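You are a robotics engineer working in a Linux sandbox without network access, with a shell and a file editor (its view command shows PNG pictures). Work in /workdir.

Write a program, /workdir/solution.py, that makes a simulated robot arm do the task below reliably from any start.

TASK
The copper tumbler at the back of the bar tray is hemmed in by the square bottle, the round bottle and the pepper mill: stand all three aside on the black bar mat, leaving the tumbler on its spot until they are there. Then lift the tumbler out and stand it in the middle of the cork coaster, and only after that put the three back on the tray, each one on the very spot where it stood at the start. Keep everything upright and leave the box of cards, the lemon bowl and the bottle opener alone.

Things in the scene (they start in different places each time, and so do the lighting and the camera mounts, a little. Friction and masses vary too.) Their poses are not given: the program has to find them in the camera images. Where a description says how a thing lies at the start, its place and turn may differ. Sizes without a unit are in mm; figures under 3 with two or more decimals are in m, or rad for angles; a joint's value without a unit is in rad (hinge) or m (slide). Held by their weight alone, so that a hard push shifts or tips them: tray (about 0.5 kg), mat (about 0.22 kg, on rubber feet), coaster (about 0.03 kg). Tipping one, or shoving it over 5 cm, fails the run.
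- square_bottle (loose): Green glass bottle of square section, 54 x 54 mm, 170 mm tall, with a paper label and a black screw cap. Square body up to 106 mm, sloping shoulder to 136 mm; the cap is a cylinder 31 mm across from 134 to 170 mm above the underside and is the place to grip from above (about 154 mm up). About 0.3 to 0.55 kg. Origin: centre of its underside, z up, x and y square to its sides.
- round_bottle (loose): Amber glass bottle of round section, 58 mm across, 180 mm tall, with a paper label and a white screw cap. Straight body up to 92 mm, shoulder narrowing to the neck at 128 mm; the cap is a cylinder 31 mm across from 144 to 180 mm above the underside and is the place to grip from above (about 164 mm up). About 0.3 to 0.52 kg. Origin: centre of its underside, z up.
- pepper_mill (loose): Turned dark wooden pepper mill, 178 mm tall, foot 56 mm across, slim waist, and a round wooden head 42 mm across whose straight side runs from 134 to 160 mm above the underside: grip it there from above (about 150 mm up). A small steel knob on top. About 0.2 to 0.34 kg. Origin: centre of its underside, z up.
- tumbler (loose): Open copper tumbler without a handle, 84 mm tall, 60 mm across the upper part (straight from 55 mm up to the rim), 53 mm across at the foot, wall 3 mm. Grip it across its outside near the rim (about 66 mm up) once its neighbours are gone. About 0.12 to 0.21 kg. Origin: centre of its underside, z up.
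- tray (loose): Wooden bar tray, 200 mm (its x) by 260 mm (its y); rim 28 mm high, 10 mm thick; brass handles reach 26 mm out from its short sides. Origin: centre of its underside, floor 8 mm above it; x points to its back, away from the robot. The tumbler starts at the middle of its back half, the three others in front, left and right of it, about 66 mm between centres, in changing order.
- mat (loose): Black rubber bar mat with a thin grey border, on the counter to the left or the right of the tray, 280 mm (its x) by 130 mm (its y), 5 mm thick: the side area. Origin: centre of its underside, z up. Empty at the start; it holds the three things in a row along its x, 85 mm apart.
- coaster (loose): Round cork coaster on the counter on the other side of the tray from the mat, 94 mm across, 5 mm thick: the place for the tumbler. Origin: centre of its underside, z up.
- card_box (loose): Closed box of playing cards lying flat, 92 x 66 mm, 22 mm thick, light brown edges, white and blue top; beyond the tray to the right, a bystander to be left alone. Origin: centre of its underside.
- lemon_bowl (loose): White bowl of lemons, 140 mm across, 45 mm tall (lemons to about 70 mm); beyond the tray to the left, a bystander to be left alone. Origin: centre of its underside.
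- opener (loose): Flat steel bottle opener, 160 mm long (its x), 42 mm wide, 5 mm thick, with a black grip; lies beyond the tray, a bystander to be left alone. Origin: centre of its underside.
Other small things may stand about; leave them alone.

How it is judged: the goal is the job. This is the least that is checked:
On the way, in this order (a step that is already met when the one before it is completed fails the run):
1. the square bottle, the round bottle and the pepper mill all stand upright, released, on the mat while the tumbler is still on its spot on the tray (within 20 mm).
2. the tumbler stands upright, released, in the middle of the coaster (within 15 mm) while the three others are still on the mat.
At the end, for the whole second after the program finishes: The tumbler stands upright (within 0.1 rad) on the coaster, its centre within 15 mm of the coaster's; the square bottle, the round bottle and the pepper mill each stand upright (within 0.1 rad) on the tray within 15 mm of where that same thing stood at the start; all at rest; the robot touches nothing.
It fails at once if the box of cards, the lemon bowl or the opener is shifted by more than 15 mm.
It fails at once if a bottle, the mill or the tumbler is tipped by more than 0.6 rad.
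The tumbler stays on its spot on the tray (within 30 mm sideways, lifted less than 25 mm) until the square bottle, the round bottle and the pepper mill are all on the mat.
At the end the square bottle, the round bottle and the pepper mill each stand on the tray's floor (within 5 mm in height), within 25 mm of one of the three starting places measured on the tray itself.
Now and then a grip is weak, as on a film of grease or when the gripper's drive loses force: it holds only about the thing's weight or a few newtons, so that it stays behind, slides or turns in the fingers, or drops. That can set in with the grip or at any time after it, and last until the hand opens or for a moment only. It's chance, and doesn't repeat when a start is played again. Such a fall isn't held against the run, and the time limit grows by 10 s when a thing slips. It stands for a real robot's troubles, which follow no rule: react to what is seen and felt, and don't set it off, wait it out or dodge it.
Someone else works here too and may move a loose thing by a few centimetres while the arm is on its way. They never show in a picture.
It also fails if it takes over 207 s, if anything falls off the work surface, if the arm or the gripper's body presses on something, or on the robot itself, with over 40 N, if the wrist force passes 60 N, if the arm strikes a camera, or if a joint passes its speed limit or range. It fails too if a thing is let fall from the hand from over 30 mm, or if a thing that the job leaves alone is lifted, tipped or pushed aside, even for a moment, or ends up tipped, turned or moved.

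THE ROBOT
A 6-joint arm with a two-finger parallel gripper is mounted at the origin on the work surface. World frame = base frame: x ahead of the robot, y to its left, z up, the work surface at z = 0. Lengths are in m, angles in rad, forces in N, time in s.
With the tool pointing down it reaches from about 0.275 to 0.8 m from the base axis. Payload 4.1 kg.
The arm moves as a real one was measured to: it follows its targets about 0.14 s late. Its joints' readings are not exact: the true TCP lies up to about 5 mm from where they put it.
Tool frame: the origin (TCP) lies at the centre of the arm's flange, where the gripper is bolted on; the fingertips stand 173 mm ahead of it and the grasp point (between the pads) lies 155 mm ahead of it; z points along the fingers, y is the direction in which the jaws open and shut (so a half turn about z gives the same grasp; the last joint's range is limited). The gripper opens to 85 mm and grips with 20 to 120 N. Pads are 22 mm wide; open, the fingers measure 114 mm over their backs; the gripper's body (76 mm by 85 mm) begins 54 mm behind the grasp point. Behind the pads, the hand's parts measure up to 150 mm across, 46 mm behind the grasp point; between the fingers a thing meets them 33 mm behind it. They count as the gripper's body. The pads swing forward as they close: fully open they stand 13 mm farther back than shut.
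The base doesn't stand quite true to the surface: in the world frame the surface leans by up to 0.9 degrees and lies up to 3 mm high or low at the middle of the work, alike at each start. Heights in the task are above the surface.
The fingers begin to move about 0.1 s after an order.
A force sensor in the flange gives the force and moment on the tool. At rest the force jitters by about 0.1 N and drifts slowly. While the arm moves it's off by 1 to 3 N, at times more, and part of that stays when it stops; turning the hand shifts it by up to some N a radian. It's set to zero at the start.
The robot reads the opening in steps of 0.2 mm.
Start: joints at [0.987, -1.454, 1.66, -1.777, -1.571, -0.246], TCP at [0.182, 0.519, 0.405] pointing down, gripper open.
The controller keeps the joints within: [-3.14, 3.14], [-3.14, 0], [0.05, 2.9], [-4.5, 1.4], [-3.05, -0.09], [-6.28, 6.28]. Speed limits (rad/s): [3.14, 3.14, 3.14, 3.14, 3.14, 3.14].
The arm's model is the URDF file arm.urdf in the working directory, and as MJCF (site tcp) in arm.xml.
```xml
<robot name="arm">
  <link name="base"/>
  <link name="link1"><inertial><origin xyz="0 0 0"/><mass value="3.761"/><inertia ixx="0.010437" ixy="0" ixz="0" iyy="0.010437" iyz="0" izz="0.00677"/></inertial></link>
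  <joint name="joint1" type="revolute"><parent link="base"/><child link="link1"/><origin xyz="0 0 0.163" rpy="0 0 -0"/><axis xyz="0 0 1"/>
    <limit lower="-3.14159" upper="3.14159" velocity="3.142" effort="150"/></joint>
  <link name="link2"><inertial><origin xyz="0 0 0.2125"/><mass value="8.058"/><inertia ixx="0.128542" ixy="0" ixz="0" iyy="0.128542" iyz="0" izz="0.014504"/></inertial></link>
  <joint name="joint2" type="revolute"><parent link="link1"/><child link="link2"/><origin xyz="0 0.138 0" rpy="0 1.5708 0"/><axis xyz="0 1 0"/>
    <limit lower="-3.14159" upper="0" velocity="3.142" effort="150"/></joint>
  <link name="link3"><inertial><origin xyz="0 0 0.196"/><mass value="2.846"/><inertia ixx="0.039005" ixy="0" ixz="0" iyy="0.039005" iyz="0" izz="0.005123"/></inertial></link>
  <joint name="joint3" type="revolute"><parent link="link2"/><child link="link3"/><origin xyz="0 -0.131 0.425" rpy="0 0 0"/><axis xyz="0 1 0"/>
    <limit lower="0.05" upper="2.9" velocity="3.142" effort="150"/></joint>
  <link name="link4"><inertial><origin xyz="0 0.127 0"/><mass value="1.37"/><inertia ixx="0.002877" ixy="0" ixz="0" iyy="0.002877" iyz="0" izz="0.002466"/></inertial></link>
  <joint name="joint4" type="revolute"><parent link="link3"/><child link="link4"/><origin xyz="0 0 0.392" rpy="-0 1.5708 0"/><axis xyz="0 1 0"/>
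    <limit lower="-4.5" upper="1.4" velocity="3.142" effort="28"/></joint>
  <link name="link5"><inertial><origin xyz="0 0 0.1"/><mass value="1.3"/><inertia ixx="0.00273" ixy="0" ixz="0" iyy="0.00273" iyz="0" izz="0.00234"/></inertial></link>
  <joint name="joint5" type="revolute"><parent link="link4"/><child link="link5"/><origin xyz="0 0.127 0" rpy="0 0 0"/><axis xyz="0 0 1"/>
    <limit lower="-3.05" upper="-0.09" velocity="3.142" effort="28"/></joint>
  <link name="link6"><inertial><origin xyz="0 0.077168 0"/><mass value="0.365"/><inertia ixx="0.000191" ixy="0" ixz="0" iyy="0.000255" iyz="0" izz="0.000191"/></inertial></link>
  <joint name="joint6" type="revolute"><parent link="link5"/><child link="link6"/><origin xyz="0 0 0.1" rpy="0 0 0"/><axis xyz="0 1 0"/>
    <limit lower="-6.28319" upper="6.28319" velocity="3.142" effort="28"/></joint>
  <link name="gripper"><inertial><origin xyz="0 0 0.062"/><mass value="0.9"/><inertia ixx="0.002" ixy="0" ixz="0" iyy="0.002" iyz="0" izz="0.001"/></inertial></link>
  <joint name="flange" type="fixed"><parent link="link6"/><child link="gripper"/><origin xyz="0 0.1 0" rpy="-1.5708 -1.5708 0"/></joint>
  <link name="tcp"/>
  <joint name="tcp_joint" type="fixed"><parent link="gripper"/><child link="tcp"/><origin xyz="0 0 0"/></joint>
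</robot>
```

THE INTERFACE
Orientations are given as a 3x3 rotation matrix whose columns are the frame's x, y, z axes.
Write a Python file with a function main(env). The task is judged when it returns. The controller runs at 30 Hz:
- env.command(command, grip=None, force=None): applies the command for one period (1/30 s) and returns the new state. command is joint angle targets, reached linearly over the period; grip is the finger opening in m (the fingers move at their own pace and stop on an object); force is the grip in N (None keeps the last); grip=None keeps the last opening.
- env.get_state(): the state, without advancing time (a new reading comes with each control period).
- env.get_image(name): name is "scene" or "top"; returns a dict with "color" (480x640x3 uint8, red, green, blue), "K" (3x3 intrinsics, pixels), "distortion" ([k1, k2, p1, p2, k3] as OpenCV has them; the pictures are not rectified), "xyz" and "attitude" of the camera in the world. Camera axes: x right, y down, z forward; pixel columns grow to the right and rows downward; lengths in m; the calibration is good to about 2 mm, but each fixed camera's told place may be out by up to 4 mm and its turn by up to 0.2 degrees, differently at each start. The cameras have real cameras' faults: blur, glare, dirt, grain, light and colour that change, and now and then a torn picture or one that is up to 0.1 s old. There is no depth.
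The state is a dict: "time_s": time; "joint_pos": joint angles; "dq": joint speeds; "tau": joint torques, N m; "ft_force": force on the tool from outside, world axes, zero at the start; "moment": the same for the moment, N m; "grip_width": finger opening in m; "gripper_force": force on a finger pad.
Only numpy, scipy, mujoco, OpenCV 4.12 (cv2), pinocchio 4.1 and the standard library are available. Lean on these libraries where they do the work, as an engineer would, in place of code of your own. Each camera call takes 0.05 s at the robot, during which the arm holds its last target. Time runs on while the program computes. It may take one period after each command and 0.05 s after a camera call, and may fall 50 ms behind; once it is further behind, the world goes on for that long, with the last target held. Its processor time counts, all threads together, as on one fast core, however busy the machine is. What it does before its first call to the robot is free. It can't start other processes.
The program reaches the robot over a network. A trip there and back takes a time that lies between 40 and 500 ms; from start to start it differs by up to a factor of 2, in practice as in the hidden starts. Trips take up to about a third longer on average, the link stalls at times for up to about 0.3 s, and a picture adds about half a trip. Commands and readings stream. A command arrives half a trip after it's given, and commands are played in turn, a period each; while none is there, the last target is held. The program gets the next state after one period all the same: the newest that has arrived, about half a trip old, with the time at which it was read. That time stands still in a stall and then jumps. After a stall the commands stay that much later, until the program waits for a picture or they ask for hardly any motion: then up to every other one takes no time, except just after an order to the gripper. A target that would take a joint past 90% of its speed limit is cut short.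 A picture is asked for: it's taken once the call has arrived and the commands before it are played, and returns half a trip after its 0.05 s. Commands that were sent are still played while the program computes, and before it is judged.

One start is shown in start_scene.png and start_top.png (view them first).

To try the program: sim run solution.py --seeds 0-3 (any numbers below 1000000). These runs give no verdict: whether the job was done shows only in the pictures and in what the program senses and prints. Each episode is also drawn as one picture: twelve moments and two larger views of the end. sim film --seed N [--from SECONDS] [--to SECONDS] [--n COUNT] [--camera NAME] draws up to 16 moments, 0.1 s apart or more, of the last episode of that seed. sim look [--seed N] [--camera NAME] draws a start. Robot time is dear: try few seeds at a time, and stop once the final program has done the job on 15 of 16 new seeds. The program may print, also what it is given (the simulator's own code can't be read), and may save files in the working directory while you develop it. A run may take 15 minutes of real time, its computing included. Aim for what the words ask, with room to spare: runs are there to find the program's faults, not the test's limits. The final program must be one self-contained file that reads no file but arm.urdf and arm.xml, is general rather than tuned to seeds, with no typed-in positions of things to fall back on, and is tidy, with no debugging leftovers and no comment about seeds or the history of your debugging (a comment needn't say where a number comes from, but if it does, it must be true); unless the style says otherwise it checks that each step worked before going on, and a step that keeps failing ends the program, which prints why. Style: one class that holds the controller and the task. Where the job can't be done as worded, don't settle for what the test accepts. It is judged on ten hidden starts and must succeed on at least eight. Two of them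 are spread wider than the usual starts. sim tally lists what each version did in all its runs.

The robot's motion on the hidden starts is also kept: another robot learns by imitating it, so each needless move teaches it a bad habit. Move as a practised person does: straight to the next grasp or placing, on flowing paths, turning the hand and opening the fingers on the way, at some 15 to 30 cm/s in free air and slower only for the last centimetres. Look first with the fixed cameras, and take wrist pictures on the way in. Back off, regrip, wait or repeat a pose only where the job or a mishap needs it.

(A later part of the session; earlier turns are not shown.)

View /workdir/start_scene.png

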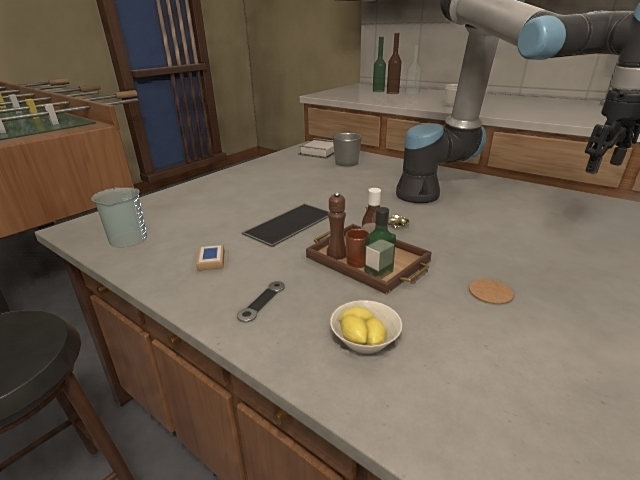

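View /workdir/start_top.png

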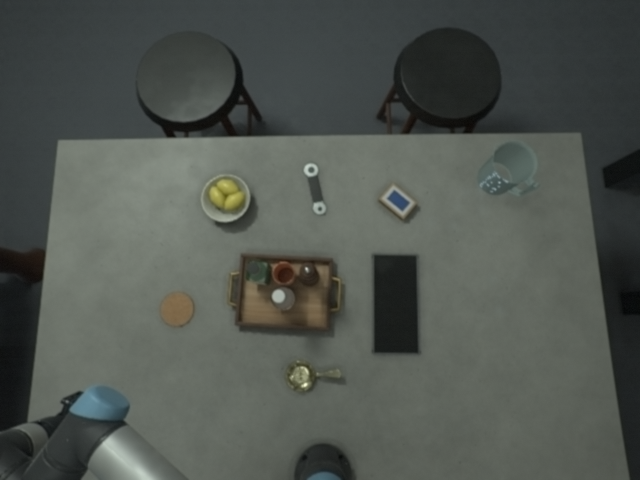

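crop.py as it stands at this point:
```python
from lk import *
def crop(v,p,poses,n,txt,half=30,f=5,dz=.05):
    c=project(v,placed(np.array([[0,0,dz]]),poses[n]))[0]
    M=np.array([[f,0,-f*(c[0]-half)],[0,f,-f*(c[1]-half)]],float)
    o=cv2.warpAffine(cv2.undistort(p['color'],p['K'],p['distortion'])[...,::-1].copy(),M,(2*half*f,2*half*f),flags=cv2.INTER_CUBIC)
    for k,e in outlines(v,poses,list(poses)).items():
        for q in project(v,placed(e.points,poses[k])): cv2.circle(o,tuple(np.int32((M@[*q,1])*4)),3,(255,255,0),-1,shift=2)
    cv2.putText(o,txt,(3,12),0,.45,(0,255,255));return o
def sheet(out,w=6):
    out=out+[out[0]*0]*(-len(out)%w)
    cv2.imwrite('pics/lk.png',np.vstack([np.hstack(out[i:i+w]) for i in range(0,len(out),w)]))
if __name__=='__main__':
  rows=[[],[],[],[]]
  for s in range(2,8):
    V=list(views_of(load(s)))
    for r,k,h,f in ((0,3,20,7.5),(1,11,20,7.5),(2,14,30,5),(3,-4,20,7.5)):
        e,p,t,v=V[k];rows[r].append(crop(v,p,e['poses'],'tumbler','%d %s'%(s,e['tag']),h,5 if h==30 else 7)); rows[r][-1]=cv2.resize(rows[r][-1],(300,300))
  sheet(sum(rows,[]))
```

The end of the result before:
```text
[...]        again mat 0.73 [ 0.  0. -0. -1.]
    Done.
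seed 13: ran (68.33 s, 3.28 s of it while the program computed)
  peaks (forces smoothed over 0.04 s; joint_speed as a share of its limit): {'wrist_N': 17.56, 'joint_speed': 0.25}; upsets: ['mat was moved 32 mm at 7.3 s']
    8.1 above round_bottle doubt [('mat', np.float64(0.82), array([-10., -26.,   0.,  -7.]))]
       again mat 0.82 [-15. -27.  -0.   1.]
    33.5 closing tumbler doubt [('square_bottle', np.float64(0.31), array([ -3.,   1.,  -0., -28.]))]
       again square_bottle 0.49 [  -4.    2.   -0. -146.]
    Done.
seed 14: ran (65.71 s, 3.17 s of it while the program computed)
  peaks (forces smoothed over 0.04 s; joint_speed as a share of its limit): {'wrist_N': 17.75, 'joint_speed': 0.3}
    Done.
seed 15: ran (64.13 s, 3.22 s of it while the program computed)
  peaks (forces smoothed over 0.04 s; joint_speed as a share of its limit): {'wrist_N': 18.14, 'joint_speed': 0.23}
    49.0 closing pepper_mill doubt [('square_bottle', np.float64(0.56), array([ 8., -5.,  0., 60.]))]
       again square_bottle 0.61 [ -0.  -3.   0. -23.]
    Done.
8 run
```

```bash
cd /workdir; cat > t9.py <<'E'
from crop import *
A=[]
for s in sys.argv[1:]:
  L=load(s);V=list(views_of(L));o=[]
  for k,(e,p,t,v) in enumerate(V):
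    if e['tag'].startswith('opening'):
        n=e['tag'].split()[1];P=e['poses']
        later=[x for x in V[k+1:k+4] if x[0]['held']!=n and showing(x[3],{**x[0]['poses'],n:P[n]},n)>.7]
        vs={x[3].camera:x for x in later}
        if len(vs)<2: o.append(' '*16);continue
        Q={**vs['top'][0]['poses'],n:P[n]};Q.pop(vs['top'][0]['held']);W=[vs['top'][3],vs['scene'][3]]
        Q[n]=search(W,Q,n,P[n],.014,.002)[0][0];f=refine(W,Q,[n],reaches=(2,2,1.5))[0][n]
        d=(f-P[n])[:2]*1e3;o.append('%s %5.1f %5.1f '%(n[:3],*d));A.append([*P[n][:2],*d,e['hand'][3]])
  print(s,'matY %.2f'%P['mat'][1],'head',round(e['hand'][3]*57),'|'.join(o))
A=np.array(A);X=np.c_[np.ones(len(A)),A[:,0]-.5,A[:,1]];c=np.linalg.lstsq(X,A[:,2:4])[0];print(c.T,np.std(A[:,2:4]-X@c,0))
E
python t9.py $(seq 0 15); python - <<'E'
from crop import *
V=list(views_of(load(8)));out=[]
for k in (0,8):
  e,p,t,v=V[k];P=e['poses'];n='pepper_mill'
  f=follow_up([v],P,n)[0]
  for q in (P[n],f):
    R,sup=refine([v],{**P,n:q},[n],reaches=(3,2));print((R[n]-P[n])*1e3,sup)
    out.append(crop(v,p,R,n,'',50,8,.09))
sheet(out,2)
E
```

View /workdir/pics/lk.png

```text
[ 0.  -0.1 -0.   0. ] {'pepper_mill': np.float64(0.7415486357591827)}
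[15.  12.9  0.   0. ] {'pepper_mill': np.float64(0.6383632173921459)}
[ 0.3  0.2 -0.   0. ] {'pepper_mill': np.float64(0.6876204009255293)}
[14.8 12.6  0.   0. ] {'pepper_mill': np.float64(0.5780954232160784)}
Traceback (most recent call last):
  File "/workdir/t9.py", line 11, in <module>
    Q={**vs['top'][0]['poses'],n:P[n]};Q.pop(vs['top'][0]['held']);W=[vs['top'][3],vs['scene'][3]]
                                       ~~~~~^^^^^^^^^^^^^^^^^^^^^^
KeyError: None
```

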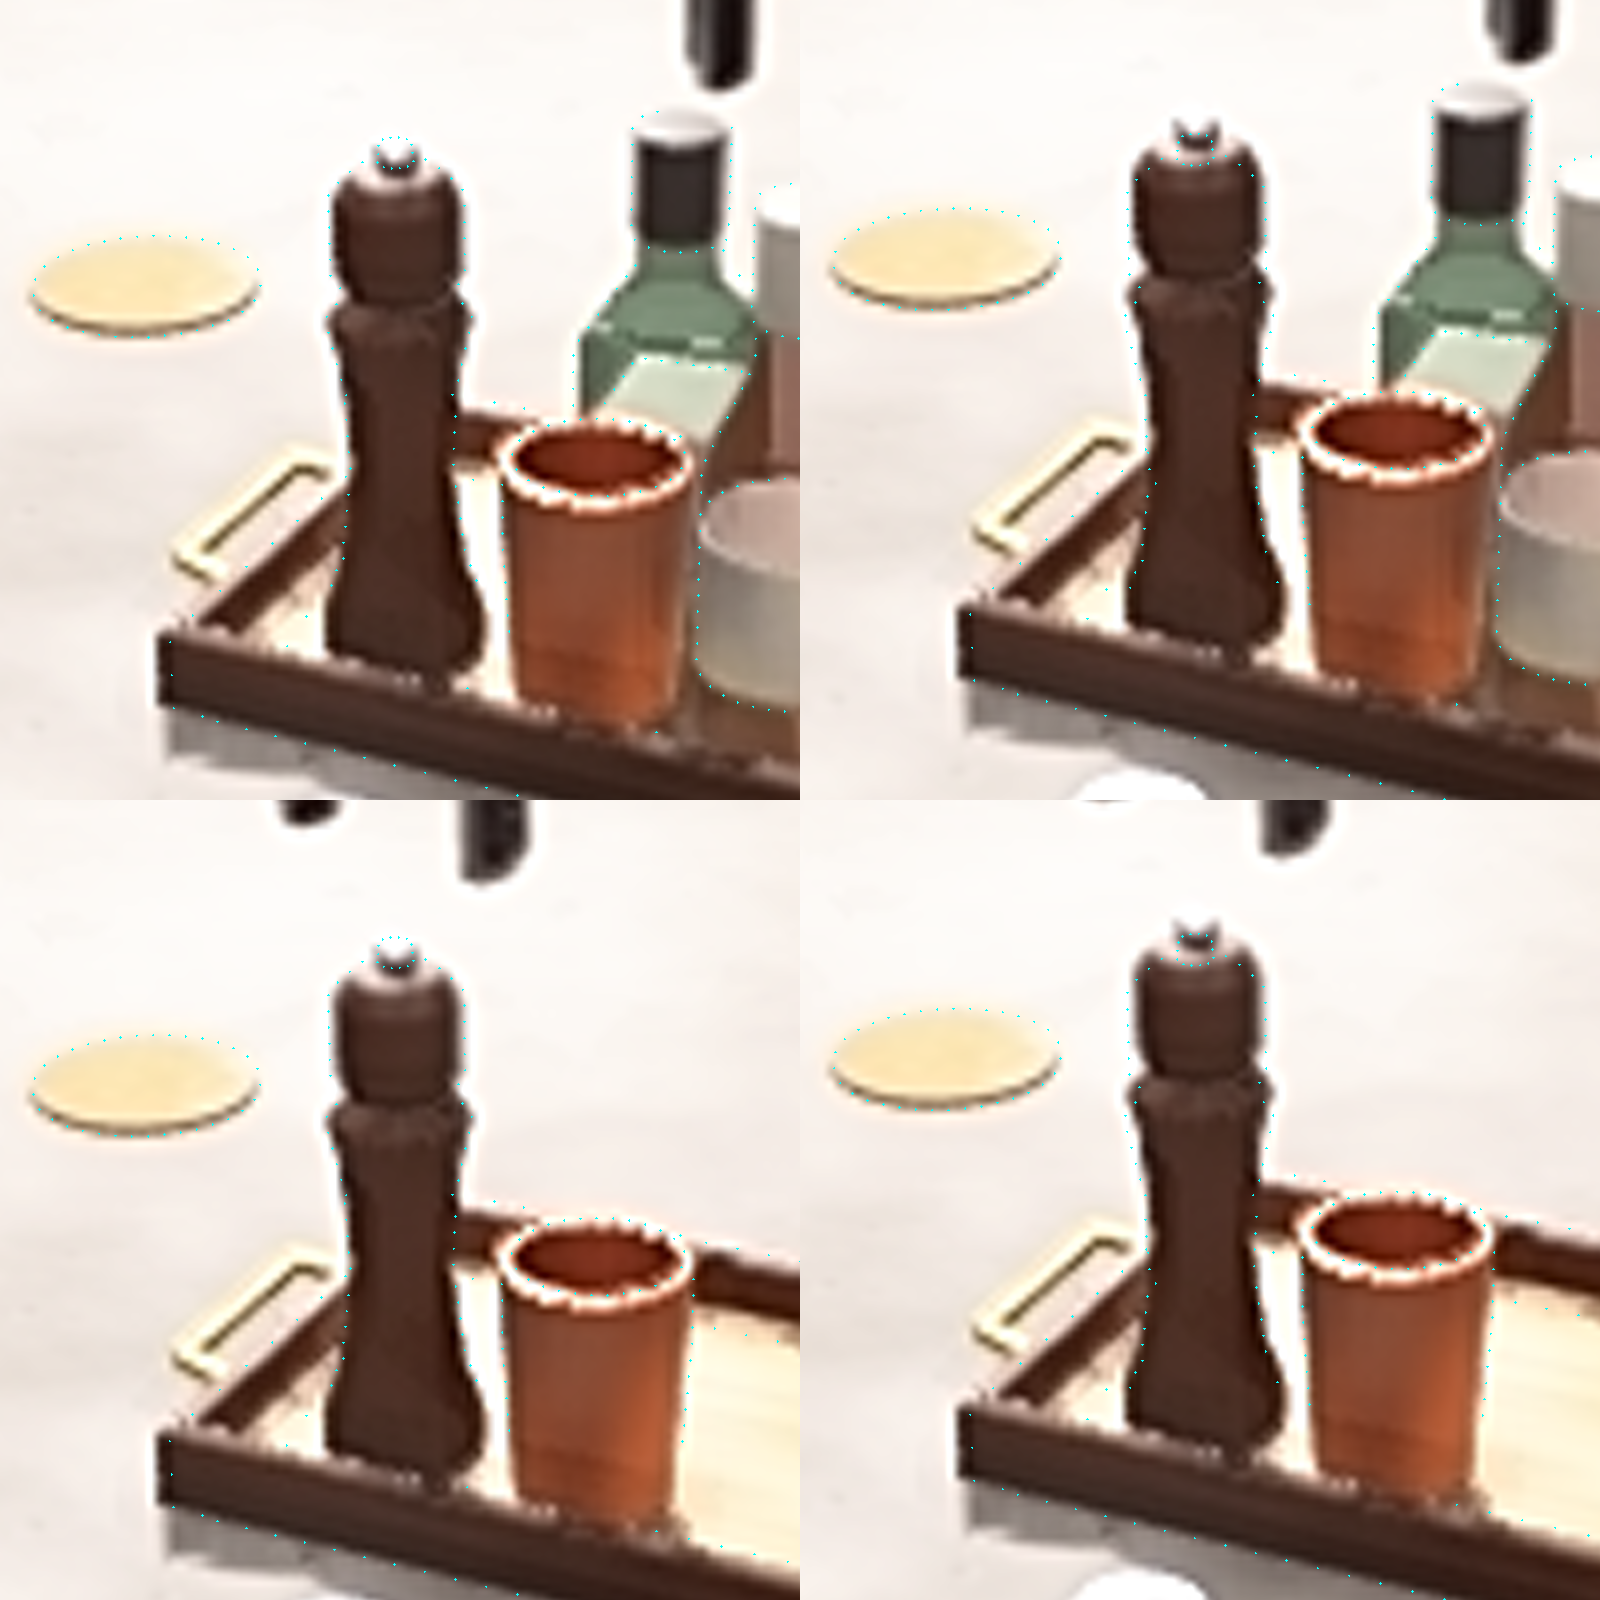

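```bash
cd /workdir; sed -i "s/Q.pop(vs\['top'\]\[0\]\['held'\])/Q.pop(vs['top'][0]['held'],0)/" t9.py; python t9.py $(seq 0 15)
```

```text
0 matY -0.30 head -24 pep  -0.9   1.4 |squ  -4.5   1.7 |rou  -0.7   5.2 |tum   2.4  -1.8 |rou   1.4   0.4 |                |                
1 matY -0.25 head -69 pep  -2.0   1.4 |squ  -4.1   1.6 |rou  -2.4   4.3 |tum   2.3   0.2 |rou   0.8   0.3 |squ  -0.3  -0.1 |                
2 matY -0.23 head -96 rou  -1.4  -1.9 |pep  -1.9   1.6 |squ  -4.2  -2.0 |tum   4.6  -4.6 |squ  -0.2  -3.1 |pep  -0.6  -1.6 |                
3 matY -0.33 head -94 squ  -0.9  -3.6 |rou  -1.3  -2.0 |pep   0.1   2.1 |tum   2.3  -5.2 |pep   0.6  -1.5 |                |                
4 matY -0.21 head -114 rou  -3.1  -2.6 |pep  -1.8   1.6 |squ  -7.3  -4.4 |tum   1.1  -3.3 |squ   3.4  -2.0 |                |                
5 matY 0.41 head -96 pep   1.2  -2.3 |                |                |rou   0.3  -5.9 |squ  -0.3  -4.9 |                
6 matY 0.30 head -92 squ   1.2  -5.6 |pep   1.6  -3.1 |rou   1.4  -5.8 |rou  -0.2  -5.2 |pep   0.3  -2.0 |                
7 matY -0.30 head -85 rou  -0.2   0.7 |squ  -3.4  -0.1 |pep  -2.0   3.5 |tum   2.1  -2.6 |pep   0.2  -0.6 |                |                
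8 matY 0.32 head -91 rou   0.7  -6.0 |squ   1.0  -7.6 |pep -13.7 -11.6 |tum  -0.9  -5.0 |pep   0.8  -0.4 |squ  -0.4  -2.5 |                
9 matY 0.26 head -84 rou   1.1  -2.8 |                |pep   2.2  -2.1 |tum   0.5   3.8 |pep   0.1   0.1 |squ  -4.1  -0.6 |                
10 matY 0.40 head -85 squ   0.6  -2.1 |                |                |tum  -1.3   3.5 |pep   0.4  -0.3 |rou  -1.3  -0.1 |                
11 matY 0.32 head -95 rou   0.4  -6.3 |pep   0.3  -2.8 |squ   0.3  -7.7 |tum   1.1  -5.1 |squ  -2.0  -2.6 |pep  -0.6  -2.3 |                
12 matY -0.20 head -95 rou  -3.0  -0.9 |pep  -3.2   1.4 |squ  -8.9  -1.0 |tum   4.3  -2.6 |squ  -0.4   0.0 |                |                
13 matY -0.31 head -97 rou  -2.0   0.8 |squ  -4.4   1.5 |pep  -2.6   3.8 |tum   2.5  -1.9 |pep   0.0  -0.5 |                |                
14 matY 0.25 head -87 pep   1.7  -1.9 |                |                |tum  -1.1   0.7 |squ   0.6  -1.8 |rou  -0.2  -1.1 |                
15 matY 0.41 head -92 rou   1.0  -5.5 |                |                |tum   0.7   0.2 |squ  -0.4  -2.7 |pep  -1.7  -1.6 |                
[[-0.7  5.4  4.6]
 [-1.5 -8.3 -6.4]] [2.3 2.3]
```

```bash
cd /workdir; python - <<'E'
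from crop import *
out=[];n='square_bottle'
for s in (12,13,11,9):
  V=list(views_of(load(s)))
  for tag in ('above tumbler','closing tumbler'):
    e,p,t,v=[x for x in V if x[0]['tag']==tag][0];P=e['poses']
    R,sup=refine([v],P,[n],reaches=(3,2));print(s,(R[n]-P[n])*1e3,sup,showing(v,P,n))
    out.append(crop(v,p,P,n,str(s),40,6,.09))
sheet(out,4)
E
```

View /workdir/pics/lk.png

```text
12 [ -6.5   1.3   0.  151.6] {'square_bottle': np.float64(0.6415300985699671)} 0.9990494296577946
12 [ -2.3  -0.4  -0.  -54.1] {'square_bottle': np.float64(0.18122552654506469)} 0.9984709480122325
13 [ 1.3  1.5 -0.  -4.3] {'square_bottle': np.float64(0.6202038269558385)} 0.9990118577075099
13 [ -2.7   0.6  -0.  -27.8] {'square_bottle': np.float64(0.2032768985344888)} 0.9986595174262735
11 [-1.  -0.4 -0.   4.9] {'square_bottle': np.float64(0.5793661375387109)} 0.7297169811320755
11 [ 0.8  1.4  0.  77.5] {'square_bottle': np.float64(0.1200369595389567)} 0.9986684420772304
9 [-2.  -0.4  0.  -3. ] {'square_bottle': np.float64(0.3808311234698944)} 0.3871527777777778
9 [  0.7  -1.1  -0.  -54.8] {'square_bottle': np.float64(0.19803936768925265)} 0.9985994397759104
```

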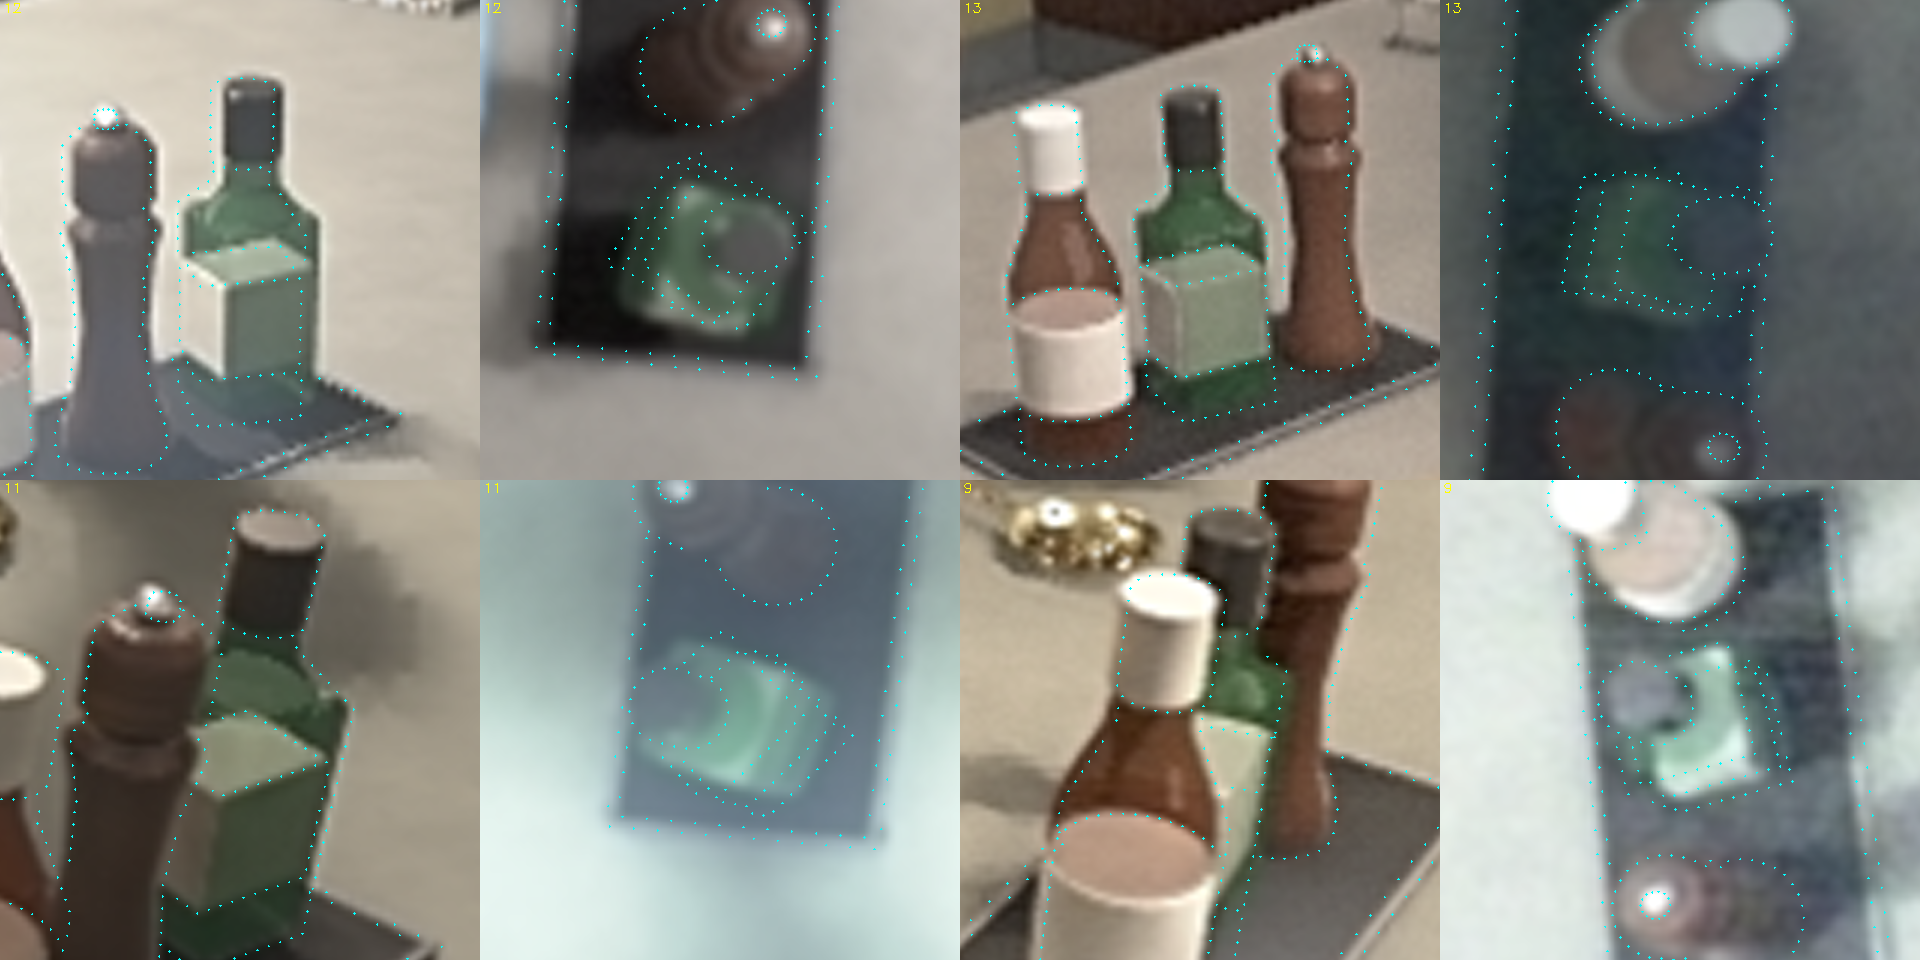

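```bash
cd /workdir; cat > t10.py <<'E'
from crop import *
A=[]
for s in sys.argv[1:]:
  L=load(s);V=list(views_of(L))
  for k,(e,p,t,v) in enumerate(V):
    if e['tag'].startswith('closing'): a=e['poses'][e['held']].copy();ha=e['hand']
    if e['tag'].startswith('opening'):
        n=e['tag'].split()[1];P=e['poses']
        def fit(rng,pose):
          later=[x for x in rng if x[0]['held']!=n and showing(x[3],{**x[0]['poses'],n:pose},n)>.7]
          vs={x[3].camera:x for x in later}
          if len(vs)<2: return
          Q={**vs['top'][0]['poses'],n:pose};Q.pop(vs['top'][0]['held'],0);W=[vs['top'][3],vs['scene'][3]]
          Q[n]=search(W,Q,n,pose,.014,.002)[0][0];return refine(W,Q,[n],reaches=(2,2,1.5))[0][n]
        f=fit(V[k+1:k+4],P[n])
        if f is None or k>16: continue
        g=lambda q:placed(np.array([[0,0,.066 if n=='tumbler' else .155]]),q)[0,:2]
        A.append([int(s),*g(a),*(g(a)-ha[:2]),*g(f),*(g(f)-e['hand'][:2]),ha[3]])
A=np.array(A);np.save('d/A.npy',A)
E
python t10.py $(seq 0 15); python - <<'E'
import numpy as np
np.set_printoptions(precision=1,suppress=True,linewidth=200)
A=np.load('/workdir/d/A.npy');X=[];Y=[];S=[]
F=lambda p:np.kron(np.eye(2),[1,p[0]-.5,p[1]])
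for r in A:
    j=np.array([np.cos(r[9]),np.sin(r[9])]);x=np.array([-j[1],j[0]])
    if np.abs(r[7:9]).max()>.0105: continue
    X+=[j@F(r[5:7]),x@(F(r[5:7])-F(r[1:3]))];Y+=[j@r[7:9],x@(r[7:9]-r[3:5])];S+=[r[0]]*2
X,Y,S=map(np.array,(X,Y,S));c=np.linalg.lstsq(X,Y)[0];print(c*1e3,np.sqrt(np.diag(np.linalg.inv(X.T@X)))*np.std(Y-X@c)*1e3)
print('rms before',np.sqrt(np.mean(Y**2))*1e3,'after',np.std(Y-X@c)*1e3)
for s in range(16): print(s,(Y-X@c)[S==s].reshape(-1,2).T.ravel()*1e3)
E
```

```text
Traceback (most recent call last):
  File "/workdir/t10.py", line 6, in <module>
    if e['tag'].startswith('closing'): a=e['poses'][e['held']].copy();ha=e['hand']
                                         ~~~~~~~~~~^^^^^^^^^^^
KeyError: None
Traceback (most recent call last):
  File "<stdin>", line 3, in <module>
FileNotFoundError: [Errno 2] No such file or directory: '/workdir/d/A.npy'
```

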